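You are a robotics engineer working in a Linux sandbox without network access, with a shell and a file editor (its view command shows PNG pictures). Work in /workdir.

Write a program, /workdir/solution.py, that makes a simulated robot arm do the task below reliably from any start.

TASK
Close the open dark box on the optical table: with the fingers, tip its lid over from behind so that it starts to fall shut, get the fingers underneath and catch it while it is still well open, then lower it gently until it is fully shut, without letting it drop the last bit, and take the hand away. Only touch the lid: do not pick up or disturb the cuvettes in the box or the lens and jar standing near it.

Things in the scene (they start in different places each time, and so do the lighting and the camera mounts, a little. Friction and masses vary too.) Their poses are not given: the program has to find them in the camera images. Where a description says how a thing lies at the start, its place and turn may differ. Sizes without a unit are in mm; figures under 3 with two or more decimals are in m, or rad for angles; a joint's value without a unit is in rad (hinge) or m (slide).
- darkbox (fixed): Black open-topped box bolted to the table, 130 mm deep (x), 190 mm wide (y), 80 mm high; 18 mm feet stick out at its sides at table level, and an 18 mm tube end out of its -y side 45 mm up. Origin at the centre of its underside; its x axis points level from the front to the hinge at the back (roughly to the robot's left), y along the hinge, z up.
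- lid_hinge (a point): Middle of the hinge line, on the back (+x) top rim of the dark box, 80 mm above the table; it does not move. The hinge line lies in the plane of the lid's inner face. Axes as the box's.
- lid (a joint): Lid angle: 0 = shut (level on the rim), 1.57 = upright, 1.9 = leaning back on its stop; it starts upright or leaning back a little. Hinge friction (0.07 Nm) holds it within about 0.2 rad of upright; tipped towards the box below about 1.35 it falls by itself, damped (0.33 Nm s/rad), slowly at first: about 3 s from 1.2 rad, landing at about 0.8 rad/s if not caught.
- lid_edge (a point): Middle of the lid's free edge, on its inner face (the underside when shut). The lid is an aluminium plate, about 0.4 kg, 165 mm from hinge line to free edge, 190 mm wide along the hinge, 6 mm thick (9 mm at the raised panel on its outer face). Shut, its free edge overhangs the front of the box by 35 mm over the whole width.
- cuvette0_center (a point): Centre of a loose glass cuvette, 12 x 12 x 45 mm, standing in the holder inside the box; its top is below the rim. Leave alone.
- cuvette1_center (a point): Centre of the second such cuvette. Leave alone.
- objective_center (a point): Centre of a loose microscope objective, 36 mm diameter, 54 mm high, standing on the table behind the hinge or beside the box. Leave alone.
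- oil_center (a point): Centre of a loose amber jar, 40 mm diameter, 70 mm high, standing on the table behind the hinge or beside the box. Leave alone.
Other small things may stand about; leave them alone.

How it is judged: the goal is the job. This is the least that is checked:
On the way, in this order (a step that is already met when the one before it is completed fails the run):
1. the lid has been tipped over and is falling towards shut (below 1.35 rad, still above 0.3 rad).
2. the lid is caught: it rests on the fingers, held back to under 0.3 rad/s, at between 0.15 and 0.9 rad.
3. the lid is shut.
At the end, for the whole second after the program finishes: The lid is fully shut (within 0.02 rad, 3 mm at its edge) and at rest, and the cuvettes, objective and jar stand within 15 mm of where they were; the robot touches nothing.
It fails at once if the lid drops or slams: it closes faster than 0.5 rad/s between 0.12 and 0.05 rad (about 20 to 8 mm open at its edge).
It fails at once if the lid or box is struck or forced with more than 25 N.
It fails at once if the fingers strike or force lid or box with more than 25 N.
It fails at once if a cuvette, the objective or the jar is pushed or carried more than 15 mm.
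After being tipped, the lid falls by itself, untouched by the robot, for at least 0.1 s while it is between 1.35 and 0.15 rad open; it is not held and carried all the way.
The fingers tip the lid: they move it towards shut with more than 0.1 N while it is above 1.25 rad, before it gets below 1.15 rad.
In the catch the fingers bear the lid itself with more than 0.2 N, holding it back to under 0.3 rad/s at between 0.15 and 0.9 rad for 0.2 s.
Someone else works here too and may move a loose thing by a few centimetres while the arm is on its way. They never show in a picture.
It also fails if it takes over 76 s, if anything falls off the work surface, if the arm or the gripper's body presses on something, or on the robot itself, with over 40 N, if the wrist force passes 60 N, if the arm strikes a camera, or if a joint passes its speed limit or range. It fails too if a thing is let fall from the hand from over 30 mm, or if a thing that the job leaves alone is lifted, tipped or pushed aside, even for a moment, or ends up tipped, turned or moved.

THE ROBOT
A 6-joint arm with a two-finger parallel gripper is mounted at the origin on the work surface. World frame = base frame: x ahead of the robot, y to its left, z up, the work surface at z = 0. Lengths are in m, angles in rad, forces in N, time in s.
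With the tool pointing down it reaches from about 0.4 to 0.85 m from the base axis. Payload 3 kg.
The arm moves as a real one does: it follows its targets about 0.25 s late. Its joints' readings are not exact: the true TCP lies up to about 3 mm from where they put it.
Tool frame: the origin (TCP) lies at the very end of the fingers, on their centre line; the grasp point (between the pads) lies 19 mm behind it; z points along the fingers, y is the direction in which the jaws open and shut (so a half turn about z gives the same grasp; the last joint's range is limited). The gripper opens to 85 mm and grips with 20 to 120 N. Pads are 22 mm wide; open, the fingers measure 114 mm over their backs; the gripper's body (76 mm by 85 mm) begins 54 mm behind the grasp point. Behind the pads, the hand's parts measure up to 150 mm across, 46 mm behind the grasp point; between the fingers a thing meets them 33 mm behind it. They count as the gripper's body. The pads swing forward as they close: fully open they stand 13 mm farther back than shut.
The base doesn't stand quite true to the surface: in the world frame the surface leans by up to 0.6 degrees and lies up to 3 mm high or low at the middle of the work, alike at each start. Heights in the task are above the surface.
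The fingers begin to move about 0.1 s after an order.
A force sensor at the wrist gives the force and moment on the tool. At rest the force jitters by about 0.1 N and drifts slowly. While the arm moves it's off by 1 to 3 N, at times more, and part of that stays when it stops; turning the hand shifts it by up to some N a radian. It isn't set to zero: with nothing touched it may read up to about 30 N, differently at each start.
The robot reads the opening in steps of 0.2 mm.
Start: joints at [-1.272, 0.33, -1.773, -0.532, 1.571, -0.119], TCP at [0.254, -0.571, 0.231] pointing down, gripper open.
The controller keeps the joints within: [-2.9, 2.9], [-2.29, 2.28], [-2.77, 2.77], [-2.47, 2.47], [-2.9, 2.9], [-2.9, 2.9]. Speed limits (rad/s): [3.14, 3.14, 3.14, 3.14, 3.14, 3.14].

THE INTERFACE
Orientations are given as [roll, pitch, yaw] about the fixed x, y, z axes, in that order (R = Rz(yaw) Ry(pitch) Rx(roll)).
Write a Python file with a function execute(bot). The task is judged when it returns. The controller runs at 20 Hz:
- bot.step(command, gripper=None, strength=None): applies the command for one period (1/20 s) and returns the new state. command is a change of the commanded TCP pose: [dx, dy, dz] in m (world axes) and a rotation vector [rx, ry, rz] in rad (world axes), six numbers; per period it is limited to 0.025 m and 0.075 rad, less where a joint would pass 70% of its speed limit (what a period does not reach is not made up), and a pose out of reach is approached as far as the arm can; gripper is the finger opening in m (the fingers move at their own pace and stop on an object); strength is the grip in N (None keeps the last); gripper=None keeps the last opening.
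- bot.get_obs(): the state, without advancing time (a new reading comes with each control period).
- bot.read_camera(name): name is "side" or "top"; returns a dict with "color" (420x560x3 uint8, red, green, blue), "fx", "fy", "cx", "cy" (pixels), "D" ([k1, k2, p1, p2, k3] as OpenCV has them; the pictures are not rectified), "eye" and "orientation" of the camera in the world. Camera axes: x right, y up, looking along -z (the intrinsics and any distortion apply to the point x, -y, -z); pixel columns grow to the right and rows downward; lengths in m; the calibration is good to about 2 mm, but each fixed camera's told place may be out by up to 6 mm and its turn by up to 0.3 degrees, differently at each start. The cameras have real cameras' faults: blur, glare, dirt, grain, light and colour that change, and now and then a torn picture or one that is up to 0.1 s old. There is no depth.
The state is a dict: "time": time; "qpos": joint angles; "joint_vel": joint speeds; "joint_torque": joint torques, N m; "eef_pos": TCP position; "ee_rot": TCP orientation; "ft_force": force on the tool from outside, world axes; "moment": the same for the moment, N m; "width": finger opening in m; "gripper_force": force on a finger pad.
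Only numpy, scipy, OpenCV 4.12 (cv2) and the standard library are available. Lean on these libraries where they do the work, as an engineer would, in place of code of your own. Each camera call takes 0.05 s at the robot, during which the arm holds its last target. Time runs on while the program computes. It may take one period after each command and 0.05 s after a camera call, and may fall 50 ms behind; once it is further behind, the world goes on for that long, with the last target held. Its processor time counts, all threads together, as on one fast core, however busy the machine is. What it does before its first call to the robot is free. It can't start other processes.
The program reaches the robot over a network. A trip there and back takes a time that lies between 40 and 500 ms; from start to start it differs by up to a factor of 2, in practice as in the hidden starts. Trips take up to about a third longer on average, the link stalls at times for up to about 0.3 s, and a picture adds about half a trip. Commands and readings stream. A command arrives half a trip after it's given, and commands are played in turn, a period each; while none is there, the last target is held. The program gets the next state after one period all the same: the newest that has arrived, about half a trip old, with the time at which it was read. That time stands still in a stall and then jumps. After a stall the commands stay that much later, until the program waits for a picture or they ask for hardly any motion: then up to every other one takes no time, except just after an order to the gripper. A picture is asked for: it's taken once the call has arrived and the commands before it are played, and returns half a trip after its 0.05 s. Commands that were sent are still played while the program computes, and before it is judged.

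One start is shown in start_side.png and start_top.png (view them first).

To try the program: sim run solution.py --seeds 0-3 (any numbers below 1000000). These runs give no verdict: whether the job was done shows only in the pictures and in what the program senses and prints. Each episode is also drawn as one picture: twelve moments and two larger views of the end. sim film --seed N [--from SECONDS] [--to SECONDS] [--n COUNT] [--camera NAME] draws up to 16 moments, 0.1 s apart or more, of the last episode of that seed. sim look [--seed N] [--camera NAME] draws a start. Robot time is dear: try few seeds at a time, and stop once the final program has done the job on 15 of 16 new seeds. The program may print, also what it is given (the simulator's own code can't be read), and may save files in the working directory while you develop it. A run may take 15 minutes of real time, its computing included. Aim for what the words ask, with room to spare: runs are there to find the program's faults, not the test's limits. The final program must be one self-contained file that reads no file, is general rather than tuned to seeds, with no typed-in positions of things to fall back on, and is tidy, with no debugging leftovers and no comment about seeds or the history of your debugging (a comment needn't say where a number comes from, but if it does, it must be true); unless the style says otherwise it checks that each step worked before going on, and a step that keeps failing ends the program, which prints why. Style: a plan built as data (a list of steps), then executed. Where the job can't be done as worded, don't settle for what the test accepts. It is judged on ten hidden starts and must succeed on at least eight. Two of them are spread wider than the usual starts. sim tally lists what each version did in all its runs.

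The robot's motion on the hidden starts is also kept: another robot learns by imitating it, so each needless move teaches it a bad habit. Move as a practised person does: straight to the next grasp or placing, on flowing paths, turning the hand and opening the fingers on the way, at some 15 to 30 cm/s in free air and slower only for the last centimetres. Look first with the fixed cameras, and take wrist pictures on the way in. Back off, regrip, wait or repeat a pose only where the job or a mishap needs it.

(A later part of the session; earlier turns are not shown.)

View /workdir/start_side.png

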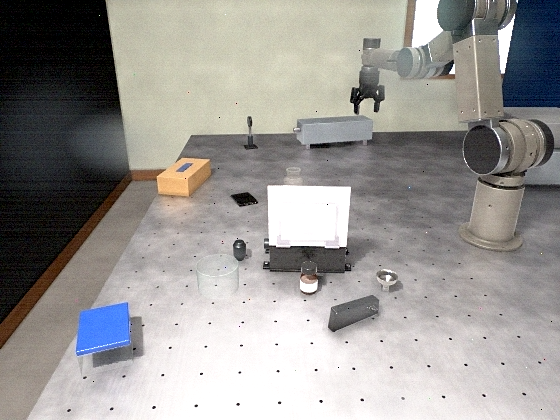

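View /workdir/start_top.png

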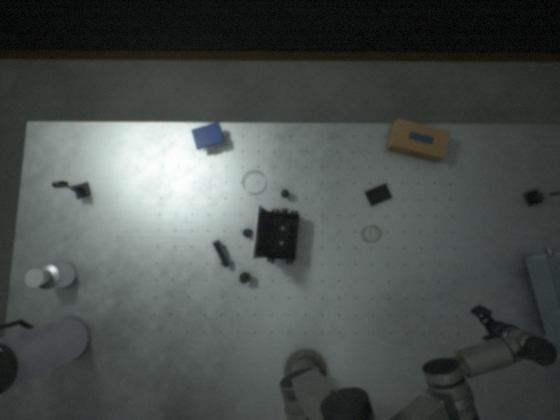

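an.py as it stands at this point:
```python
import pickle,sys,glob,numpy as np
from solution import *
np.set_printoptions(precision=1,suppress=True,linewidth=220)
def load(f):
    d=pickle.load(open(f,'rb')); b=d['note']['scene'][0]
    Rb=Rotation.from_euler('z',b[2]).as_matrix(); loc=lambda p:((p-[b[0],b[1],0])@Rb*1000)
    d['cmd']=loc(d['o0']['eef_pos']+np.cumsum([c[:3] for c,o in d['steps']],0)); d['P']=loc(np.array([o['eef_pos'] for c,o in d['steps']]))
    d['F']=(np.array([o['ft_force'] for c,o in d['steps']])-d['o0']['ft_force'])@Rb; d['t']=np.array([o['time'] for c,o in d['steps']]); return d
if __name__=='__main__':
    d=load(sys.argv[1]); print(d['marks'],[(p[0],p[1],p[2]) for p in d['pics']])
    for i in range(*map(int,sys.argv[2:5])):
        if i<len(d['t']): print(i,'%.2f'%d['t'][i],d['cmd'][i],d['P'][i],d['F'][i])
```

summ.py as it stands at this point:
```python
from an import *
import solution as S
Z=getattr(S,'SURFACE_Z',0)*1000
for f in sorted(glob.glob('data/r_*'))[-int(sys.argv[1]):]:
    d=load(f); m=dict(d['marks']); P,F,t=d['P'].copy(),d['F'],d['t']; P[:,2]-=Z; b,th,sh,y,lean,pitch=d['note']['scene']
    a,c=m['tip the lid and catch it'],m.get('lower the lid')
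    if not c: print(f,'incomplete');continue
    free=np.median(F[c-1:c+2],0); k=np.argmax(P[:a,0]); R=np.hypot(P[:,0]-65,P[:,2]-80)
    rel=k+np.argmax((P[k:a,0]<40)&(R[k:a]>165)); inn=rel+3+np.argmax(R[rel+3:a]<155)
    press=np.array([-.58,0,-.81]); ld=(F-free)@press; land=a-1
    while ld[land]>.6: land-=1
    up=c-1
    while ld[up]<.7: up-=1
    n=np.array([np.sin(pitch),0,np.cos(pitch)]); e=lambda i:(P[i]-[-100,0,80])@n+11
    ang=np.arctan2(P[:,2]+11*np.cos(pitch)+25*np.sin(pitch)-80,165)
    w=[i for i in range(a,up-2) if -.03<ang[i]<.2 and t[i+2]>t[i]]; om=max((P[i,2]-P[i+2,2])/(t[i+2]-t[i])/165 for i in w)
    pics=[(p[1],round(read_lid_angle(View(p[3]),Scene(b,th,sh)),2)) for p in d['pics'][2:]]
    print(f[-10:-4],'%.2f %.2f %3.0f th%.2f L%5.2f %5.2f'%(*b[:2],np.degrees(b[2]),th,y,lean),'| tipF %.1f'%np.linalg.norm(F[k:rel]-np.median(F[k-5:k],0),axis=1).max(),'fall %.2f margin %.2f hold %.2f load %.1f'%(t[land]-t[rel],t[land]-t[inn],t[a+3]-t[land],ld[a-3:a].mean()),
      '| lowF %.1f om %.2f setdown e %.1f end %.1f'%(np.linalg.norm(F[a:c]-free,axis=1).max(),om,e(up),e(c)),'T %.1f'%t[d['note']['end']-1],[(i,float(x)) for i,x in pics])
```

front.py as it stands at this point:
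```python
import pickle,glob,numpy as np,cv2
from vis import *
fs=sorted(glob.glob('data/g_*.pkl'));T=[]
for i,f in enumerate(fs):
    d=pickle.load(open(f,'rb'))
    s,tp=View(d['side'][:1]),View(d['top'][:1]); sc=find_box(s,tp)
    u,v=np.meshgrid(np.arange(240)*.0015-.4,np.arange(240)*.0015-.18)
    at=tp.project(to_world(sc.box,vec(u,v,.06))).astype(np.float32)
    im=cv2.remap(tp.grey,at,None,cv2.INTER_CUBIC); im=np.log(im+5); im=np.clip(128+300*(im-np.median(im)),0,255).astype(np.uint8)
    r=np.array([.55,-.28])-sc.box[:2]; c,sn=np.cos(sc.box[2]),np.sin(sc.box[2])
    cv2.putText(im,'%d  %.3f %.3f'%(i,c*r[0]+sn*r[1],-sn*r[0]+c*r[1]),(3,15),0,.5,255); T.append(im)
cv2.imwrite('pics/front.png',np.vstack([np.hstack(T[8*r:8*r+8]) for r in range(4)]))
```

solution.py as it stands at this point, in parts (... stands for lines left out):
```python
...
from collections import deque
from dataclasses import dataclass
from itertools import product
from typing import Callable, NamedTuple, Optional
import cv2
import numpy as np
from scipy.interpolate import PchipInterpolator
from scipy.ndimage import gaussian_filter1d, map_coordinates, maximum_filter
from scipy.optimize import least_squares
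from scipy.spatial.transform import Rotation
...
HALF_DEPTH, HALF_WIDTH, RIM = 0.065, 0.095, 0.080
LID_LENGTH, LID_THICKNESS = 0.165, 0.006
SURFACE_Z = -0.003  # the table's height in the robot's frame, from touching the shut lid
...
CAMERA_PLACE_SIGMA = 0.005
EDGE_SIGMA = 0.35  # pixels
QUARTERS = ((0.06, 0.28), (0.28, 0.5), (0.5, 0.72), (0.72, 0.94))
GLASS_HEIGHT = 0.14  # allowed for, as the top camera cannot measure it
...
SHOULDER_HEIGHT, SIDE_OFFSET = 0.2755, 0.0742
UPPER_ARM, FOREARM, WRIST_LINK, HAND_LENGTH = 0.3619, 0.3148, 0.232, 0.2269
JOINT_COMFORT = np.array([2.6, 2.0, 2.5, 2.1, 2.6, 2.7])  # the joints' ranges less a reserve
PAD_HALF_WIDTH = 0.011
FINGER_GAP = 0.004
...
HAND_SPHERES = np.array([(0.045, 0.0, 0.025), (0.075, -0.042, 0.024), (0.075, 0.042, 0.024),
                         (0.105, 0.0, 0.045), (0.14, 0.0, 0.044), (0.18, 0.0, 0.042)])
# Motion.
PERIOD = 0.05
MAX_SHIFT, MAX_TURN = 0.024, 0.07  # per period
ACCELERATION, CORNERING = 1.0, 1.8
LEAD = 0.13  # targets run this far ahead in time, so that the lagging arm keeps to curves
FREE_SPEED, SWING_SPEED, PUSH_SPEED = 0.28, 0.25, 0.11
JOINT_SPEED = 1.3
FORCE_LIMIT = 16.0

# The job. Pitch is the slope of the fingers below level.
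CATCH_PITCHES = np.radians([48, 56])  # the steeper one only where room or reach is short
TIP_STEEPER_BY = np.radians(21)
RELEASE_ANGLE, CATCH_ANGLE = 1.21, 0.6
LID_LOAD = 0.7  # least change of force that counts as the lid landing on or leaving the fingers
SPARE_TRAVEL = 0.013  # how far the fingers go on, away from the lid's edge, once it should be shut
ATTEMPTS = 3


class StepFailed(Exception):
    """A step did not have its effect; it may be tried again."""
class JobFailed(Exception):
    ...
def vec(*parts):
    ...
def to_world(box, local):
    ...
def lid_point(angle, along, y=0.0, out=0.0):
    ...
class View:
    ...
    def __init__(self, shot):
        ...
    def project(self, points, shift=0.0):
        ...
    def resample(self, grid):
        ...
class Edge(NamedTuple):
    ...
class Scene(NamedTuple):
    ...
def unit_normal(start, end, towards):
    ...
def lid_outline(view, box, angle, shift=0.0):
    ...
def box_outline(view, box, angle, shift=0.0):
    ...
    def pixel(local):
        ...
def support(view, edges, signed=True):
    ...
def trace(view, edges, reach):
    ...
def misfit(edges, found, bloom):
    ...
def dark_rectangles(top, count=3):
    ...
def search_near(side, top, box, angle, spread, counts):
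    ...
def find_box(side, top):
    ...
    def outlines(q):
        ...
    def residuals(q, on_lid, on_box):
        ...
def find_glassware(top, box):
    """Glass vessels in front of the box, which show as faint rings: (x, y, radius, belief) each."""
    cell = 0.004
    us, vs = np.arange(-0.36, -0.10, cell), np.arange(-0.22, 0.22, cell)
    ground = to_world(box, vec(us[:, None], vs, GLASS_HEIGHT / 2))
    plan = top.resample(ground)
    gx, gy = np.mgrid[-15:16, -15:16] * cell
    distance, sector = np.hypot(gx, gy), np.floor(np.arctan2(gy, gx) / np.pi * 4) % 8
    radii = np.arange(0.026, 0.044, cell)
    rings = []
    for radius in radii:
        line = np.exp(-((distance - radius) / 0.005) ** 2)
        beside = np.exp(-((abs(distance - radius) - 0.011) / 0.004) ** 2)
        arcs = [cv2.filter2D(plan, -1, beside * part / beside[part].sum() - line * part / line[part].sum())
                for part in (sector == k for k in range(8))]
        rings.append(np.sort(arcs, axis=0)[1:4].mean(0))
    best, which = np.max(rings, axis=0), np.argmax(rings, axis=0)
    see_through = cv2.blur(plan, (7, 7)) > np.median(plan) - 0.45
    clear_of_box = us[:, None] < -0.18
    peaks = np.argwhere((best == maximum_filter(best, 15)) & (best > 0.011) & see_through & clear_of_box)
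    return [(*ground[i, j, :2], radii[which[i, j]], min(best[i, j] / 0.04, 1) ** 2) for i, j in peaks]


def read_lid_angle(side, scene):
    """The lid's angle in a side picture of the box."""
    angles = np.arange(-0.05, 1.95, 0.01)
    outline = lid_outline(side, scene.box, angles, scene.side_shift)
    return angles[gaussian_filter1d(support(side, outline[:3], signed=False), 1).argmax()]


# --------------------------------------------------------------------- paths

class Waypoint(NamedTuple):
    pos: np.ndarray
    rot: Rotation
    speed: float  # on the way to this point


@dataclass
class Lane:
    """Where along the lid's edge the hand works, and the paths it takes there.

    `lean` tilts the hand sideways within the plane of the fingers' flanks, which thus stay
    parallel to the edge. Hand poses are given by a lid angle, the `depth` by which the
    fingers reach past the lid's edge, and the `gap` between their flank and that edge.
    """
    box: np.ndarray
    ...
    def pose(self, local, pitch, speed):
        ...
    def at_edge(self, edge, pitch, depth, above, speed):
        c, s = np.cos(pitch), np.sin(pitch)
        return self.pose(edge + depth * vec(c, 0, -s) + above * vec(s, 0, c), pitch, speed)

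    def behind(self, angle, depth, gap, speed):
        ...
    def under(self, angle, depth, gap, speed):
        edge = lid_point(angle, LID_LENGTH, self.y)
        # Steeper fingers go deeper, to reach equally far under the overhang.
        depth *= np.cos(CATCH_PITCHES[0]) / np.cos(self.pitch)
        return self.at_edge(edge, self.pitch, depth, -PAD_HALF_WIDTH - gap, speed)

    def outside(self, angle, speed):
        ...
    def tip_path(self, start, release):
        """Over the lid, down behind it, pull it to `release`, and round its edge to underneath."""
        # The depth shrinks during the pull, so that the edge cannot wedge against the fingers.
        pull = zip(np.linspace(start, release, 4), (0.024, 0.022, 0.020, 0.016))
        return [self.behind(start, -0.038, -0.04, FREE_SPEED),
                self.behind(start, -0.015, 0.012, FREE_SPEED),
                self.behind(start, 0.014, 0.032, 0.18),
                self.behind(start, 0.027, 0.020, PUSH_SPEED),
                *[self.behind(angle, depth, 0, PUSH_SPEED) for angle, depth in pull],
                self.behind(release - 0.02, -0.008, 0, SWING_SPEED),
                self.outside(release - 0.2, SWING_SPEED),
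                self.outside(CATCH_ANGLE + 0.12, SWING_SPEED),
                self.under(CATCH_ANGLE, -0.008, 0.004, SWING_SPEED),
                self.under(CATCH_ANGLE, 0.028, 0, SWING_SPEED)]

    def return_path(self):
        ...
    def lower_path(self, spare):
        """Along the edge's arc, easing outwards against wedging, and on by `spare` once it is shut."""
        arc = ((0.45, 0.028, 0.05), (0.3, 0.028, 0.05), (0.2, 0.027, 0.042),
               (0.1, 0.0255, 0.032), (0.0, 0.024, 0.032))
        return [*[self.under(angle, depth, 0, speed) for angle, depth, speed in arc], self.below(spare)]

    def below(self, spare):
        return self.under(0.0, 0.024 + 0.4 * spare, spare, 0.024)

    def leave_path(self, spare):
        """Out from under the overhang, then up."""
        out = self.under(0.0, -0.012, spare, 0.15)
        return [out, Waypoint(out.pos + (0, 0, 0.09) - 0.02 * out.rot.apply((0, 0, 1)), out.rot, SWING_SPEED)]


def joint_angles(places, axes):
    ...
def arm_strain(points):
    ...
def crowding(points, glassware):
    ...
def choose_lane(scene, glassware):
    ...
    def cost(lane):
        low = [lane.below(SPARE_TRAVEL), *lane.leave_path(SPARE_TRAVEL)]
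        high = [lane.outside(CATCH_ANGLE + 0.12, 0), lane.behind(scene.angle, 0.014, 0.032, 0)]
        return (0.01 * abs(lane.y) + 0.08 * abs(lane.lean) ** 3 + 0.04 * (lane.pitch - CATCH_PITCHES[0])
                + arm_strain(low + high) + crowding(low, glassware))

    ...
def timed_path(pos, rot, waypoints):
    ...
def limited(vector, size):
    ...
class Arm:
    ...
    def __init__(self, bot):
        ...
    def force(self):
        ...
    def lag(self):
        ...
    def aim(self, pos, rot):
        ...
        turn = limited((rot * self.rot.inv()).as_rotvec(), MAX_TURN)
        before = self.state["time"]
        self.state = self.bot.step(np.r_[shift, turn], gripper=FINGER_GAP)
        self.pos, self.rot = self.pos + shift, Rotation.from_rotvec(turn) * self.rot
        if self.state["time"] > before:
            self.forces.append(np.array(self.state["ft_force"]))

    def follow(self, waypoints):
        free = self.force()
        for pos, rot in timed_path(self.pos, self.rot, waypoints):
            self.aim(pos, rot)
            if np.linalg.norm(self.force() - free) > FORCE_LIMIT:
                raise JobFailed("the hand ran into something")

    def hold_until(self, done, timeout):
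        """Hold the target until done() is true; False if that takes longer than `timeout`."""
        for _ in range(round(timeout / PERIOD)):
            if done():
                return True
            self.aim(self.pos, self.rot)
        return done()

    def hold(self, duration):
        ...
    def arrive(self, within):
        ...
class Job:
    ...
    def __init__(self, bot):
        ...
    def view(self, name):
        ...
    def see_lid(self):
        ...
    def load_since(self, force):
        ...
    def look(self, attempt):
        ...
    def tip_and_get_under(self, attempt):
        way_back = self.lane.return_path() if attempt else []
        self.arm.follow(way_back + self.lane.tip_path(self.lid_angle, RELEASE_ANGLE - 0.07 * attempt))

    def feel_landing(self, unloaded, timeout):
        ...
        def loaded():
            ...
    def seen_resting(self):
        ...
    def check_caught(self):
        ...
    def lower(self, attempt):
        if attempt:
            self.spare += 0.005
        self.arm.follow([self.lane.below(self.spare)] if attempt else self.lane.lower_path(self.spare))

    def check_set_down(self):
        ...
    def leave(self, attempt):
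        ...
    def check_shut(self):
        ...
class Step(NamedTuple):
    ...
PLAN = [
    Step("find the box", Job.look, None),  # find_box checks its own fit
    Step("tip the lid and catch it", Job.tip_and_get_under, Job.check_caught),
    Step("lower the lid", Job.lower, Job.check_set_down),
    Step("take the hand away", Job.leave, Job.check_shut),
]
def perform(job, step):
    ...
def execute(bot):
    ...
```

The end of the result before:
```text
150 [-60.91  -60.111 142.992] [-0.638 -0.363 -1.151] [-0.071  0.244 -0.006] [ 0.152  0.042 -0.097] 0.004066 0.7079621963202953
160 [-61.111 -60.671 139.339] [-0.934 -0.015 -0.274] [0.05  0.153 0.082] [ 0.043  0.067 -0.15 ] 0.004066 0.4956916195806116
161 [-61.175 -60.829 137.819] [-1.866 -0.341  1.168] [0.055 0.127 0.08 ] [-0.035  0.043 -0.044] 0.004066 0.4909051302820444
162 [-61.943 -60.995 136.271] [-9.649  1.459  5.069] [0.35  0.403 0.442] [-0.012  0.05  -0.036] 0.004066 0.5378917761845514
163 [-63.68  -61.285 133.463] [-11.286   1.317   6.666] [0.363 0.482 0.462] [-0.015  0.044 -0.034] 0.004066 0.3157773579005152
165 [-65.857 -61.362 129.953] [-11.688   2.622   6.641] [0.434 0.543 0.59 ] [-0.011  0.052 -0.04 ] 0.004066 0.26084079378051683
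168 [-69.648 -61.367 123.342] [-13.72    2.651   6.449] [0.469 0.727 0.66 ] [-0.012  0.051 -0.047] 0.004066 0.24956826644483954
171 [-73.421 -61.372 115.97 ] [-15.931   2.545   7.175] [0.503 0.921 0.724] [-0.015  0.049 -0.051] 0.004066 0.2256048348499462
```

```bash
cd /workdir; python3 - <<'E'
s=open('solution.py').read()
def rep(a,b):
    global s
    assert s.count(a)==1,a
    s=s.replace(a,b)
rep("np.radians([48, 56])  # the steeper one only","np.radians([40, 47, 54])  # the steeper ones only")
rep("np.radians(21)","np.radians(24)")
rep("""        # Steeper fingers go deeper, to reach equally far under the overhang.
        depth *= np.cos(CATCH_PITCHES[0]) / np.cos(self.pitch)
""","")
rep("""between their flank and that edge.
""","""between their flank and that edge.
    Depths keep the edge near the middle of the pads, clear of the wider links behind them.
""")
rep("self.behind(start, 0.014, 0.032, 0.18)","self.behind(start, 0.011, 0.032, 0.18)")
rep("scene.angle, 0.014, 0.032","scene.angle, 0.011, 0.032")
rep("self.behind(start, 0.027, 0.020,","self.behind(start, 0.023, 0.020,")
rep("(0.024, 0.022, 0.020, 0.016)","(0.021, 0.019, 0.018, 0.015)")
rep("self.under(CATCH_ANGLE, 0.028, 0, SWING_SPEED)","self.under(CATCH_ANGLE, 0.021, 0, SWING_SPEED)")
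rep("self.under(CATCH_ANGLE, -0.008, 0.004,","self.under(CATCH_ANGLE, -0.010, 0.004,")
a=s.index('        """Along the edge\'s arc'); b=s.index("    def leave_path")
s=s[:a]+'''        """Down the edge's arc, ever more slowly, and on by `spare` once the lid should be shut."""
        arc = ((0.5, 0.05), (0.4, 0.05), (0.3, 0.05), (0.2, 0.042), (0.1, 0.032), (0.0, 0.032))
        return [*[self.under(angle, 0.020, 0, speed) for angle, speed in arc], self.below(spare)]

    def below(self, spare):
        return self.under(0.0, 0.020 + 0.45 * spare, spare, 0.024)

'''+s[b:]
rep("FORCE_LIMIT = 16.0\n","FORCE_LIMIT = 20.0\nYIELD_FORCE, YIELD_SPEED = 4.0, 0.008\n")
a=s.index("    def follow("); b=s.index("    def hold_until")
s=s[:a]+'''    def follow(self, waypoints, give=np.zeros(3)):
        """Run through the waypoints, yielding along `give` if pushed that way; returns how far."""
        free, yielded = self.force(), np.zeros(3)
        for pos, rot in timed_path(self.pos, self.rot, waypoints):
            self.aim(pos + yielded, rot)
            push = self.force() - free
            if np.linalg.norm(push) > FORCE_LIMIT:
                raise JobFailed("the hand ran into something")
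            if push @ give > YIELD_FORCE:
                yielded += YIELD_SPEED * PERIOD * give
        return yielded

'''+s[b:]
rep("""        self.arm.follow([self.lane.below(self.spare)] if attempt else self.lane.lower_path(self.spare))
""","""        path = [self.lane.below(self.spare)] if attempt else self.lane.lower_path(self.spare)
        # If the lid's edge pushes the fingers away, the box is nearer than it looked.
        yaw = self.lane.box[2]
        yielded = self.arm.follow(path, give=-vec(np.cos(yaw), np.sin(yaw), 0.0))
        self.lane.box = self.lane.box + (*yielded[:2], 0.0)
""")
rep("np.mgrid[-15:16, -15:16]","np.mgrid[-18:19, -18:19]")
rep("np.arange(0.026, 0.044, cell)","np.arange(0.026, 0.056, cell)")
rep("0.04 * (lane.pitch","0.05 * (lane.pitch")
open('solution.py','w').write(s)
s=open('summ.py').read()
s=s.replace("if not c:","if 'take the hand away' not in m:").replace("25*np.sin","20*np.sin").replace("L%5.2f %5.2f'%(*b[:2],np.degrees(b[2]),th,y,lean)","L%5.2f %5.2f %.0f'%(*b[:2],np.degrees(b[2]),th,y,lean,np.degrees(pitch))")
open('summ.py','w').write(s)
E
OMP_NUM_THREADS=1 python3 off.py
```

```text
0 0.30 [0.632 0.018 1.246] lane 0.06 0.24 0.70 crowd 0.000
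1 0.29 [ 0.612 -0.028  1.388] lane -0.06 -0.24 0.82 crowd 0.004
2 0.28 [0.581 0.225 2.423] lane 0.06 0.00 0.70 crowd 0.000
3 0.30 [ 0.481 -0.125  1.845] lane 0.00 0.00 0.70 crowd 0.000
4 0.28 [0.572 0.019 0.835] lane -0.06 0.00 0.70 crowd 0.000
5 0.27 [ 0.663 -0.022  1.389] lane -0.03 0.00 0.70 crowd 0.000
6 0.29 [ 0.489 -0.049  1.692] lane 0.06 0.24 0.70 crowd 0.000
7 0.26 [ 0.617 -0.077  1.145] lane 0.00 0.00 0.70 crowd 0.000
8 0.27 [ 0.691 -0.005  1.874] lane 0.06 0.00 0.70 crowd 0.000
9 0.29 [0.488 0.093 1.318] lane 0.00 0.00 0.70 crowd 0.000
10 0.27 [0.553 0.032 1.524] lane 0.06 0.00 0.70 crowd 0.000
11 0.29 [ 0.532 -0.005  1.119] lane 0.00 0.00 0.70 crowd 0.000
12 0.29 [0.626 0.221 1.09 ] lane 0.00 0.00 0.70 crowd 0.000
13 0.27 [ 0.694 -0.015  1.304] lane -0.03 0.00 0.70 crowd 0.000
14 0.28 [0.578 0.192 1.643] lane 0.00 0.00 0.70 crowd 0.000
15 0.28 [ 0.596 -0.057  1.931] lane 0.00 0.00 0.70 crowd 0.000
16 0.29 [ 0.557 -0.032  1.137] lane 0.03 0.00 0.70 crowd 0.000
17 0.29 [ 0.619 -0.064  1.427] lane -0.06 -0.24 0.70 crowd 0.012
18 0.29 [ 0.611 -0.11   1.798] lane 0.03 0.00 0.70 crowd 0.000
19 0.30 [0.624 0.099 1.446] lane 0.00 0.00 0.70 crowd 0.000
20 0.30 [ 0.548 -0.068  0.896] lane 0.00 0.00 0.70 crowd 0.000
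21 0.28 [ 0.549 -0.103  1.6  ] lane -0.06 0.00 0.70 crowd 0.000
22 0.26 [0.602 0.102 1.776] lane 0.00 0.00 0.70 crowd 0.000
23 0.29 [ 0.449 -0.079  1.817] lane 0.06 0.00 0.70 crowd 0.000
24 0.28 [ 0.565 -0.026  1.172] lane 0.06 0.00 0.70 crowd 0.000
25 0.29 [ 0.564 -0.116  1.518] lane 0.00 0.00 0.70 crowd 0.000
26 0.29 [0.639 0.016 2.237] lane 0.06 0.24 0.70 crowd 0.000
27 0.28 [ 0.461 -0.092  1.59 ] lane -0.06 -0.24 0.70 crowd 0.000
28 0.29 [0.5   0.143 0.979] lane -0.06 -0.24 0.70 crowd 0.000
29 0.29 [ 0.52  -0.055  1.521] lane 0.06 0.24 0.70 crowd 0.000
30 0.30 [0.442 0.081 1.828] lane 0.00 0.00 0.70 crowd 0.000
31 0.28 [ 0.628 -0.097  1.715] lane -0.06 0.24 0.70 crowd 0.000
0.43 0.13 42 -0.06 -0.42 0.70 203 [-0.26 -2.73 -1.38  1.56 -0.11] [ 0.614 -1.779  0.098  2.488  2.287  0.428] 0.093
1
```

```bash
cd /workdir; sed -i 's/np.mgrid\[-18:19, -18:19\]/np.mgrid[-15:16, -15:16]/; s/np.arange(0.026, 0.056, cell)/np.arange(0.026, 0.044, cell)/; s/+ arm_strain(low + high) + crowding(low, glassware))/+ arm_strain(low + high) + 2 * crowding(low, glassware))/' solution.py
cat > clr.py <<'E'
import pickle,glob
from solution import *
def clear(lane):
    pts=[lane.under(0,.02,0,0),lane.below(SPARE_TRAVEL),*lane.leave_path(SPARE_TRAVEL)]; back,aside,size=HAND_SPHERES.T
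    c=np.array([p.pos+p.rot.apply(vec(0.,aside,-back)) for p in pts]); h=np.hypot(c[...,0]-.551,c[...,1]+.268)
    return min((np.hypot(np.maximum(h-r,0),np.maximum(c[...,2]-H,0))-size).min() for r,H in ((.034,.10),(.023,.13)))
if __name__=='__main__':
  for i,f in enumerate(sorted(glob.glob('data/g_*.pkl'))):
    d=pickle.load(open(f,'rb')); out=[]
    for k in range(3):
        s,tp=View(d['side'][k]),View(d['top'][k]); sc=find_box(s,tp); g=find_glassware(tp,sc.box); l=choose_lane(sc,g); out.append('%5.2f %5.2f %.0f c=%3.0f'%(l.y,l.lean,np.degrees(l.pitch),1000*clear(l)))
    print(i,'dist %.3f'%np.hypot(*(sc.box[:2]-(.551,-.268))),*out,[np.round(a[:2],3).tolist() for a in g if abs(a[0]-.55)+abs(a[1]+.27)<.03],sep=' | ')
E
python3 clr.py;  cat solution.py wrap.py > dev.py; sim run dev.py --seeds 0,17,18,23,28 | grep -v -e pkl -e drawn -e printed; python3 summ.py 5
```

```text
0 | dist 0.297 |  0.06  0.24 40 c= 63 |  0.06  0.24 40 c= 64 |  0.06  0.24 40 c= 63 | [[0.565, -0.264]]
1 | dist 0.247 | -0.06 -0.42 47 c= 43 | -0.06 -0.42 47 c= 43 | -0.06 -0.42 47 c= 43 | [[0.561, -0.263]]
2 | dist 0.494 |  0.06  0.00 40 c=255 |  0.06  0.00 40 c=255 |  0.06  0.00 40 c=255 | []
3 | dist 0.159 |  0.00  0.00 40 c=-35 |  0.00  0.00 40 c=-36 |  0.00  0.00 40 c=-35 | []
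4 | dist 0.284 | -0.06  0.00 40 c= 31 | -0.06  0.00 40 c= 31 | -0.03  0.00 40 c= 52 | [[0.555, -0.264]]
5 | dist 0.270 | -0.03  0.00 40 c= 38 | -0.03  0.00 40 c= 38 | -0.03  0.00 40 c= 38 | [[0.554, -0.262]]
6 | dist 0.228 |  0.06  0.24 40 c= 27 |  0.06  0.24 40 c= 27 |  0.06  0.24 40 c= 27 | [[0.556, -0.266]]
7 | dist 0.202 |  0.00  0.00 40 c=-42 |  0.00  0.00 40 c=-42 |  0.00  0.00 40 c=-42 | []
8 | dist 0.299 |  0.06  0.00 40 c= 57 |  0.06  0.00 40 c= 57 |  0.06  0.00 40 c= 57 | [[0.551, -0.267]]
9 | dist 0.367 |  0.00  0.00 40 c=112 |  0.00  0.00 40 c=114 |  0.00  0.00 40 c=113 | [[0.559, -0.264]]
10 | dist 0.300 |  0.06  0.00 40 c= 36 |  0.06  0.00 40 c= 35 |  0.06  0.00 40 c= 36 | [[0.556, -0.264]]
11 | dist 0.263 |  0.00  0.00 40 c= 44 |  0.00  0.00 40 c= 44 |  0.00  0.00 40 c= 44 | [[0.55, -0.263]]
12 | dist 0.495 |  0.00  0.00 40 c=199 |  0.00  0.00 40 c=199 |  0.00  0.00 40 c=199 | []
13 | dist 0.291 | -0.03  0.00 40 c= 50 | -0.03  0.00 40 c= 51 | -0.03  0.00 40 c= 50 | [[0.565, -0.261]]
14 | dist 0.461 |  0.00  0.00 40 c=146 |  0.00  0.00 40 c=146 |  0.00  0.00 40 c=146 | []
15 | dist 0.216 |  0.00  0.00 40 c= 19 |  0.00  0.00 40 c= 19 |  0.00  0.00 40 c= 19 | []
16 | dist 0.236 |  0.03  0.00 40 c= 33 |  0.03  0.00 40 c= 33 |  0.03  0.00 40 c= 33 | [[0.553, -0.268]]
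17 | dist 0.215 | -0.06 -0.24 40 c= 25 | -0.06 -0.24 40 c= 26 | -0.06 -0.24 40 c= 25 | [[0.559, -0.253]]
18 | dist 0.169 |  0.03  0.00 40 c=-24 |  0.03  0.00 40 c=-24 |  0.03  0.00 40 c=-24 | []
19 | dist 0.375 |  0.00  0.00 40 c= 63 |  0.00  0.00 40 c= 63 |  0.00  0.00 40 c= 63 | [[0.561, -0.256]]
20 | dist 0.200 |  0.00  0.00 40 c= 27 |  0.00  0.00 40 c= 28 |  0.00  0.00 40 c= 27 | []
21 | dist 0.165 |  0.00  0.00 40 c=-45 | -0.06  0.00 40 c=-24 | -0.03  0.00 40 c=-36 | []
22 | dist 0.373 |  0.00  0.00 40 c= 99 |  0.00  0.00 40 c= 98 |  0.00  0.00 40 c= 99 | [[0.558, -0.275]]
23 | dist 0.215 |  0.06  0.00 40 c= 20 |  0.06  0.00 40 c= 19 |  0.06  0.00 40 c= 20 | [[0.554, -0.267]]
24 | dist 0.242 |  0.06  0.00 40 c= 53 |  0.06  0.00 40 c= 52 |  0.06  0.00 40 c= 53 | [[0.551, -0.255]]
25 | dist 0.152 |  0.00  0.00 40 c=-45 |  0.00  0.00 40 c=-45 |  0.00  0.00 40 c=-45 | []
26 | dist 0.298 |  0.06  0.24 40 c= 68 |  0.06  0.24 40 c= 69 |  0.06  0.24 40 c= 69 | []
27 | dist 0.197 |  0.00  0.00 40 c= -7 |  0.00  0.00 40 c= -7 |  0.00  0.00 40 c= -7 | []
28 | dist 0.413 | -0.06 -0.24 40 c=119 | -0.06 -0.24 40 c=117 | -0.06 -0.24 40 c=118 | []
29 | dist 0.215 |  0.06  0.24 40 c= 28 |  0.06  0.24 40 c= 28 |  0.06  0.24 40 c= 28 | [[0.558, -0.265]]
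30 | dist 0.366 |  0.00  0.00 40 c= 54 |  0.00  0.00 40 c= 55 |  0.00  0.00 40 c= 54 | [[0.553, -0.262]]
31 | dist 0.188 | -0.06  0.24 40 c= 45 | -0.06  0.24 40 c= 45 |  0.00  0.00 40 c=  2 | []
seed 0: ran (14.01 s, 0.29 s of it while the program computed)
  peaks (forces smoothed over 0.04 s; joint_speed as a share of its limit): {'wrist_N': 5.52, 'joint_speed': 0.29}
    The lid is shut.
    [ 0.612 -0.028  1.388] 1.61 [-0.06 -0.42  0.82] t 12.575
seed 17: ran (13.63 s, 0.26 s of it while the program computed)
  peaks (forces smoothed over 0.04 s; joint_speed as a share of its limit): {'wrist_N': 6.67, 'joint_speed': 0.42}
    The lid is shut.
    [ 0.611 -0.11   1.798] 1.56 [0.03 0.   0.7 ] t 12.225
seed 18: ran (14.35 s, 0.35 s of it while the program computed)
  peaks (forces smoothed over 0.04 s; joint_speed as a share of its limit): {'wrist_N': 7.33, 'joint_speed': 0.29}
    The lid is shut.
    [ 0.619 -0.064  1.427] 1.65 [-0.06 -0.24  0.7 ] t 12.9083
seed 23: ran (14.98 s, 0.27 s of it while the program computed)
  peaks (forces smoothed over 0.04 s; joint_speed as a share of its limit): {'wrist_N': 8.04, 'joint_speed': 0.31}
    The lid is shut.
    [0.602 0.102 1.776] 1.66 [0.  0.  0.7] t 13.4917
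seed 28: ran (13.85 s, 0.23 s of it while the program computed)
  peaks (forces smoothed over 0.04 s; joint_speed as a share of its limit): {'wrist_N': 1.95, 'joint_speed': 0.4}
    The lid is shut.
    [0.5   0.143 0.979] 1.55 [-0.06 -0.24  0.7 ] t 12.4333
5 run
636081 0.61 -0.11 103 th1.56 L 0.03  0.00 40 | tipF 3.2 fall 2.47 margin 1.52 hold 0.45 load 1.5 | lowF 6.5 om 0.22 setdown e -2.7 end -14.1 T 12.2 [(225, -0.01)]
759427 0.61 -0.03  80 th1.61 L-0.06 -0.42 47 | tipF 8.6 fall 2.34 margin 1.35 hold 0.51 load 1.2 | lowF 5.5 om 0.20 setdown e -1.3 end -13.3 T 12.6 [(232, -0.01)]
039760 0.62 -0.06  82 th1.65 L-0.06 -0.24 40 | tipF 9.8 fall 2.36 margin 1.35 hold 0.42 load 1.6 | lowF 7.6 om 0.20 setdown e -2.6 end -14.9 T 12.9 [(235, -0.03)]
054179 0.60 0.10 102 th1.66 L 0.00  0.00 40 | tipF 9.2 fall 1.99 margin 1.03 hold 0.48 load 1.3 | lowF 3.2 om 0.22 setdown e 4.1 end -12.7 T 13.5 [(241, -0.01)]
576949 0.50 0.14  56 th1.55 L-0.06 -0.24 40 | tipF 2.6 fall 2.22 margin 1.25 hold 0.48 load 1.3 | lowF 2.2 om 0.20 setdown e 0.6 end -12.0 T 12.4 [(230, -0.01)]
```

```bash
cd /workdir; python3 - <<'E'
from an import *
for f in sorted(glob.glob('data/r_*'))[-5:-1]:
    d=load(f); m=dict(d['marks']); P,F=d['P'],d['F']; a,c=m['tip the lid and catch it'],m['lower the lid']; k=np.argmax(P[:a,0])
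    print(f,d['note']['scene'][1]); f0=np.median(F[k-5:k],0)
    for i in range(k,k+20,2): print('  tip',P[i],F[i]-f0)
    for i in range(a+4,c,4): print('  low',d['cmd'][i],P[i],F[i]-F[c])
E
```

```text
data/r_1799216164720636081.pkl 1.5612472103308284
  tip [108.6  29.2 249.3] [-0.8  0.8  0.7]
  tip [107.8  28.5 242. ] [ 0.2  0.1 -0.9]
  tip [100.6  29.2 233.1] [-1.3  0.2 -0.9]
  tip [ 90.2  29.6 228.7] [-0.9  1.  -2. ]
  tip [ 76.6  29.  229.4] [ 1.2 -0.6 -0.9]
  tip [ 65.6  29.3 229.3] [ 1.  -0.  -0.9]
  tip [ 54.9  29.5 228.5] [ 0.9 -0.3 -0.7]
  tip [ 43.6  29.6 227.1] [ 0.3  0.7 -0.9]
  tip [ 32.   29.9 226.9] [-0.1  0.8 -1.3]
  tip [ 23.1  29.9 233.4] [-0.7  0.3 -1.4]
  low [-71.1  30.  136. ] [-62.4  30.  148.8] [-0.8 -0.1 -1.4]
  low [-75.8  30.  127.1] [-62.9  29.6 146.6] [ 0.4  0.5 -0.4]
  low [-79.7  30.  117.9] [-67.4  28.1 137.1] [-0.1 -0.6 -0.1]
  low [-83.2  30.  108.5] [-74.6  29.3 127.3] [ 0.2  0.1 -0.8]
  low [-86.   30.   99.3] [-79.9  29.8 117.5] [-0.2 -0.3 -0.6]
  low [-87.9  30.   91.6] [-83.4  29.9 108.7] [ 0.1 -0.4 -0.8]
  low [-89.3  30.   84.2] [-86.1  29.9 100.4] [-0.4 -0.5 -0.5]
  low [-90.3  30.   78.4] [-88.2  29.8  93.3] [ 0.   0.1 -0.8]
  low [-91.  30.  72.] [-90.4  29.3  86.6] [ 0.   0.3 -1. ]
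  low [-91.3  30.   65.6] [-92.1  28.6  81. ] [-0.3  0.7 -0.3]
  low [-91.5  30.   59.2] [-92.1  29.4  73.2] [-3.1 -1.4 -0.8]
  low [-92.   30.   53.1] [-92.1  29.9  66.6] [-3.6 -1.5 -0.6]
  low [-93.4  30.   48.9] [-92.3  30.   60.1] [-6.  -0.9 -0.8]
  low [-96.7  30.   44.3] [-92.5  30.   54.3] [-5.   0.1 -0.7]
  low [-98.8  30.   40.9] [-92.7  30.9  48.7] [-0.1  0.1  0.3]
  low [-98.4  30.   42. ] [-95.2  31.6  43.2] [ 0.2 -0.1  0.1]
data/r_1799216165153759427.pkl 1.6114354736365228
  tip [117.8 -61.  247.4] [ 0.  -0.2 -0.8]
  tip [117.6 -60.  237. ] [ 0.9  0.  -1. ]
  tip [111.4 -59.3 229.6] [ 0.2  0.6 -1.2]
  tip [100.5 -59.4 225. ] [ 0.2 -0.1 -1.6]
  tip [ 87.4 -60.9 223.7] [ 1.5  1.  -1.6]
  tip [ 75.1 -62.  225.8] [ 0.4 -0.5 -0.9]
  tip [ 63.4 -61.4 226.3] [ 0.9 -0.4 -1.6]
  tip [ 52.9 -61.  225.9] [ 0.8 -0.6 -1.5]
  tip [ 43.6 -60.8 225. ] [ 1.1 -0.4 -1.3]
  tip [ 31.3 -60.2 224.4] [ 0.1 -1.2 -1.6]
  low [-73.8 -60.  135. ] [-65.1 -59.8 147.5] [-0.6 -0.9 -1.1]
  low [-78.5 -60.  126.1] [-65.4 -60.9 147.1] [-0.9  0.5 -0.7]
  low [-82.4 -60.  116.9] [-70.8 -60.9 137.5] [ 0.2 -0.5 -0.5]
  low [-85.9 -60.  107.5] [-77.8 -60.4 126.6] [ 0.2 -1.1 -0.4]
  low [-88.6 -60.   98.5] [-82.1 -60.2 117.9] [-0.4 -0.5 -0.4]
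  low [-90.6 -60.   90.8] [-86.  -60.2 107.9] [-0.  -0.8 -0.6]
  low [-92.  -60.   83.1] [-88.9 -60.1  98.6] [-0.2 -0.9 -0.5]
  low [-93.  -60.   77.4] [-90.9 -60.1  90.8] [-0.5 -1.1 -0.7]
  low [-93.7 -60.   71. ] [-92.3 -60.1  83.9] [-1.  -1.1 -0.6]
  low [-94.  -60.   64.6] [-93.2 -60.1  78. ] [-1.3 -0.6 -1. ]
  low [-94.1 -60.   58.2] [-94.  -60.1  71.6] [-1.7 -1.  -0.6]
  low [-94.6 -60.   52.1] [-94.5 -60.1  65. ] [-3.3 -1.2 -0.6]
  low [-96.2 -60.   48. ] [-94.8 -60.1  58.4] [-4.5 -1.5 -0.6]
  low [-99.4 -60.   43.8] [-94.8 -60.1  53.5] [-4.1 -1.6 -0.7]
  low [-101.7  -60.    40.8] [-96.2 -60.1  48.6] [-0.1 -0.6  0.2]
  low [-101.1  -60.    41.7] [-99.5 -59.1  43.4] [ 0.2 -0.2 -0.3]
data/r_1799216165173039760.pkl 1.6461642786378872
  tip [123.4 -60.9 251.4] [-0.  -0.   0.3]
  tip [123.4 -60.4 241.6] [-0.4 -0.1 -0.1]
  tip [117.7 -59.6 232.7] [-0.2 -0.4 -0.3]
  tip [106.7 -60.5 230.2] [-1.2  0.  -1. ]
  tip [ 94.4 -61.3 229.2] [ 2.  -2.6  9.3]
  tip [ 87.8 -60.  227.6] [ 1.8 -2.6  6.3]
  tip [ 74.1 -59.3 226.8] [ 0.9 -1.6 -0. ]
  tip [ 59.4 -59.3 227.3] [ 0.9  0.4 -0.3]
  tip [ 48.  -59.8 227.9] [ 0.9  0.1 -0.3]
  tip [ 37.  -60.  226.7] [ 1.2  0.2 -0.7]
  low [-71.1 -60.  136. ] [-62.4 -60.  148.8] [-1.2 -0.1 -1.2]
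  low [-75.8 -60.  127.1] [-62.6 -60.6 148.9] [-0.5  1.1 -1.7]
  low [-79.7 -60.  117.9] [-66.3 -60.8 139.8] [ 0.2 -0.7 -0.4]
  low [-83.2 -60.  108.5] [-72.4 -60.2 131.1] [-0.  -0.4 -0.8]
  low [-86.  -60.   99.3] [-79.1 -60.7 120.6] [-0.1  0.5 -1.3]
  low [-87.9 -60.   91.6] [-83.3 -61.  111.1] [-1.3 -0.5 -0.7]
  low [-89.3 -60.   84.2] [-85.9 -60.4 101.8] [-1.5 -0.9 -0.4]
  low [-90.3 -60.   78.4] [-87.9 -60.2  93.8] [-1.8 -0.8 -0.7]
  low [-91. -60.  72.] [-89.5 -60.1  86.2] [-2.1 -1.8 -0.7]
  low [-91.3 -60.   65.6] [-90.6 -60.1  79.9] [-3.7 -1.6 -0.5]
  low [-91.5 -60.   59.2] [-91.4 -60.1  73.8] [-5.6 -1.8 -0.6]
  low [-93.2 -60.   53.1] [-92.  -60.1  67.7] [-6.3 -2.3 -0.6]
  low [-95.8 -60.   48.9] [-92.5 -60.1  60.8] [-5.7 -2.4 -0.8]
  low [-98.3 -60.   44.3] [-92.9 -59.9  55. ] [-0.  -0.8 -1.4]
  low [-99.6 -60.   40.9] [-94.8 -58.8  49.2] [-0.   0.1  0.1]
  low [-99.2 -60.   42. ] [-96.6 -57.8  44.4] [-0.3  0.1 -0.1]
data/r_1799216166164054179.pkl 1.6621891000708395
  tip [125.2  -1.  247.5] [-0.6  0.5 -0.1]
  tip [123.9  -0.2 238.3] [ 0.   0.1 -0.6]
  tip [116.2   0.  232.1] [-0.1  0.2 -0.7]
  tip [104.   -1.3 230.7] [2.1 1.5 8.9]
  tip [ 94.    0.8 227.4] [ 1.2 -1.6  3.5]
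  tip [ 83.    1.2 226.5] [ 1.  -0.6  1.5]
  tip [ 71.5   1.1 226.5] [ 0.5  0.1 -1.7]
  tip [ 61.5   0.7 226.9] [ 0.8  0.2 -1.2]
  tip [ 46.2   0.1 227.8] [ 0.6  0.8 -1.1]
  tip [ 35.1  -0.2 228.7] [ 0.2  0.6 -0.7]
  low [-71.1   0.  136. ] [-62.4   0.1 148.8] [-0.7 -0.4 -1.1]
  low [-75.8  -0.  127.1] [-62.5  -0.1 148.9] [-0.1  1.2 -1.7]
  low [-79.7  -0.  117.9] [-64.5   0.1 140.7] [-0.4 -0.4 -0.1]
  low [-83.2  -0.  108.5] [-72.    0.5 130.4] [ 0.5  0.  -0.4]
  low [-86.    0.   99.3] [-77.9   0.2 121.2] [ 0.4  0.1 -0.3]
  low [-87.9  -0.   91.6] [-82.    0.1 112.3] [ 0.4  0.3 -0.6]
  low [-89.3   0.   84.2] [-85.2  -0.1 103.7] [ 0.5  0.1 -0.6]
  low [-90.3   0.   78.4] [-88.   -0.7  95. ] [ 0.7  0.8 -0.8]
  low [-91.  -0.  72.] [-90.   -1.4  88.4] [ 0.3  0.3 -1. ]
  low [-91.3  -0.   65.6] [-91.2  -1.7  82.9] [-1.1 -0.9 -1. ]
  low [-91.5   0.   59.2] [-91.5  -0.7  74.9] [-1.9 -1.7 -0.8]
  low [-92.   -0.   53.1] [-91.6  -0.4  72.5] [-0.9 -1.1 -0.9]
  low [-93.    0.   48.9] [-91.7  -0.   62.9] [-1.9 -2.  -1.5]
  low [-94.7   0.   44.3] [-91.6   0.1  58.7] [-0.1  0.1  0.1]
  low [-96.    0.   40.9] [-91.7  -0.   54.4] [0.4 0.4 0.3]
  low [-95.6   0.   42. ] [-93.4   0.5  48.8] [-0.1  0.   0.2]
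  low [-95.6   0.   42. ] [-94.3   1.2  44.3] [ 0.2 -0.1  0.2]
```

```bash
cd /workdir; python3 - <<'E'
s=open('solution.py').read()
def rep(a,b):
    global s
    assert s.count(a)==1,a
    s=s.replace(a,b)
rep("""        c, s = np.cos(pitch), np.sin(pitch)
        return self.pose(edge""","""        c, s = np.cos(pitch), np.sin(pitch)
        depth -= 0.012 * abs(self.lean)  # a leaning hand has one corner ahead of the TCP
        return self.pose(edge""")
rep("self.behind(start, 0.011, 0.032, 0.18)","self.behind(start, 0.015, 0.034, 0.18)")
rep("scene.angle, 0.011, 0.032","scene.angle, 0.015, 0.034")
rep("self.behind(start, 0.023, 0.020,","self.behind(start, 0.029, 0.022,")
rep("(0.021, 0.019, 0.018, 0.015)","(0.024, 0.021, 0.019, 0.016)")
rep("self.under(CATCH_ANGLE, 0.021, 0, SWING_SPEED)","self.under(CATCH_ANGLE, 0.023, 0, SWING_SPEED)")
rep("""        arc = ((0.5, 0.05), (0.4, 0.05), (0.3, 0.05), (0.2, 0.042), (0.1, 0.032), (0.0, 0.032))
        return [*[self.under(angle, 0.020, 0, speed) for angle, speed in arc], self.below(spare)]
""","""        # Here too the depth shrinks a little, against wedging.
        arc = ((0.5, 0.023, 0.05), (0.4, 0.023, 0.05), (0.3, 0.023, 0.05),
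               (0.2, 0.022, 0.042), (0.1, 0.021, 0.032), (0.0, 0.0195, 0.032))
        return [*[self.under(angle, depth, 0, speed) for angle, depth, speed in arc], self.below(spare)]
""")
rep("0.020 + 0.45 * spare","0.0195 + 0.4 * spare")
rep("0.08 * abs(lane.lean) ** 3","0.15 * abs(lane.lean) ** 3")
open('solution.py','w').write(s)
E
python3 clr.py | cut -c1-45 | awk '$4>0.21'
cat solution.py wrap.py > dev.py; sim run dev.py --seeds 17,18,23 | grep -v -e pkl -e drawn -e printed; python3 summ.py 3
cat solution.py wrap.py | sed 's/RELEASE_ANGLE - 0.07 \* attempt/RELEASE_ANGLE if attempt else 1.48/' > dev_retry.py; sim run dev_retry.py --seeds 26| grep -v -e pkl
cat solution.py wrap.py | sed 's/^LID_LOAD = 0.7/LID_LOAD = 9/' > dev_blind.py; sim run dev_blind.py --seeds 21| grep -v -e pkl
```

```text
0 | dist 0.297 |  0.06  0.24 40 c= 62 |  0.06
1 | dist 0.247 | -0.06 -0.24 54 c= 42 | -0.06
2 | dist 0.494 |  0.06  0.00 40 c=255 |  0.06
4 | dist 0.284 | -0.06  0.00 40 c= 31 | -0.06
5 | dist 0.270 | -0.03  0.00 40 c= 38 | -0.03
6 | dist 0.228 |  0.06  0.24 40 c= 27 |  0.06
8 | dist 0.299 |  0.06  0.00 40 c= 57 |  0.06
9 | dist 0.367 |  0.00  0.00 40 c=112 |  0.00
10 | dist 0.300 |  0.06  0.00 40 c= 36 |  0.0
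11 | dist 0.263 |  0.00  0.00 40 c= 44 |  0.0
12 | dist 0.495 |  0.00  0.00 40 c=199 |  0.0
13 | dist 0.291 | -0.03  0.00 40 c= 50 | -0.0
14 | dist 0.461 |  0.00  0.00 40 c=146 |  0.0
15 | dist 0.216 |  0.00  0.00 40 c= 19 |  0.0
16 | dist 0.236 |  0.03  0.00 40 c= 33 |  0.0
17 | dist 0.215 | -0.06 -0.24 40 c= 26 | -0.0
19 | dist 0.375 |  0.00  0.00 40 c= 63 |  0.0
22 | dist 0.373 |  0.00  0.00 40 c= 99 |  0.0
23 | dist 0.215 |  0.06  0.00 40 c= 20 |  0.0
24 | dist 0.242 |  0.06  0.00 40 c= 53 |  0.0
26 | dist 0.298 |  0.06  0.24 40 c= 68 |  0.0
28 | dist 0.413 | -0.06 -0.24 40 c=119 | -0.0
29 | dist 0.215 |  0.06  0.24 40 c= 28 |  0.0
30 | dist 0.366 |  0.00  0.00 40 c= 54 |  0.0
seed 17: ran (14.12 s, 0.43 s of it while the program computed)
  peaks (forces smoothed over 0.04 s; joint_speed as a share of its limit): {'wrist_N': 3.17, 'joint_speed': 0.42}
    The lid is shut.
    [ 0.611 -0.11   1.798] 1.56 [0.03 0.   0.7 ] t 12.675
seed 18: ran (14.41 s, 0.3 s of it while the program computed)
  peaks (forces smoothed over 0.04 s; joint_speed as a share of its limit): {'wrist_N': 6.48, 'joint_speed': 0.29}
    The lid is shut.
    [ 0.619 -0.064  1.427] 1.65 [-0.06 -0.24  0.7 ] t 12.9583
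seed 23: ran (15.29 s, 0.25 s of it while the program computed)
  peaks (forces smoothed over 0.04 s; joint_speed as a share of its limit): {'wrist_N': 8.16, 'joint_speed': 0.31}
    The lid is shut.
    [0.602 0.102 1.776] 1.66 [0.  0.  0.7] t 13.7917
3 run
289396 0.62 -0.06  82 th1.65 L-0.06 -0.24 40 | tipF 9.9 fall 2.51 margin 1.50 hold 0.43 load 1.7 | lowF 2.3 om 0.20 setdown e -3.0 end -12.1 T 13.0 [(237, -0.03)]
014828 0.61 -0.11 103 th1.56 L 0.03  0.00 40 | tipF 2.4 fall 2.44 margin 1.34 hold 0.46 load 1.7 | lowF 3.3 om 0.22 setdown e -2.8 end -12.8 T 12.7 [(227, 0.09), (227, -0.02)]
279477 0.60 0.10 102 th1.66 L 0.00  0.00 40 | tipF 9.2 fall 2.12 margin 1.15 hold 0.47 load 1.4 | lowF 2.4 om 0.19 setdown e 4.4 end -13.0 T 13.8 [(247, -0.01)]
seed 26: ran (21.35 s, 0.31 s of it while the program computed)
  peaks (forces smoothed over 0.04 s; joint_speed as a share of its limit): {'wrist_N': 3.22, 'joint_speed': 0.43}
  printed:
    tip the lid and catch it, try 1: the lid stays open at 1.49 rad
    The lid is shut.
    [0.639 0.016 2.237] 1.7 [0.06 0.24 0.7 ] t 19.9167
seed 26 drawn, picture: /workdir/pics/film_55_26.png
1 run
seed 21: ran (17.62 s, 0.23 s of it while the program computed)
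  peaks (forces smoothed over 0.04 s; joint_speed as a share of its limit): {'wrist_N': 1.9, 'joint_speed': 0.39}
  printed:
    The lid is shut.
    [ 0.548 -0.068  0.896] 1.59 [0.  0.  0.7] t 16.1083
seed 21 drawn, picture: /workdir/pics/film_56_21.png
1 run
```

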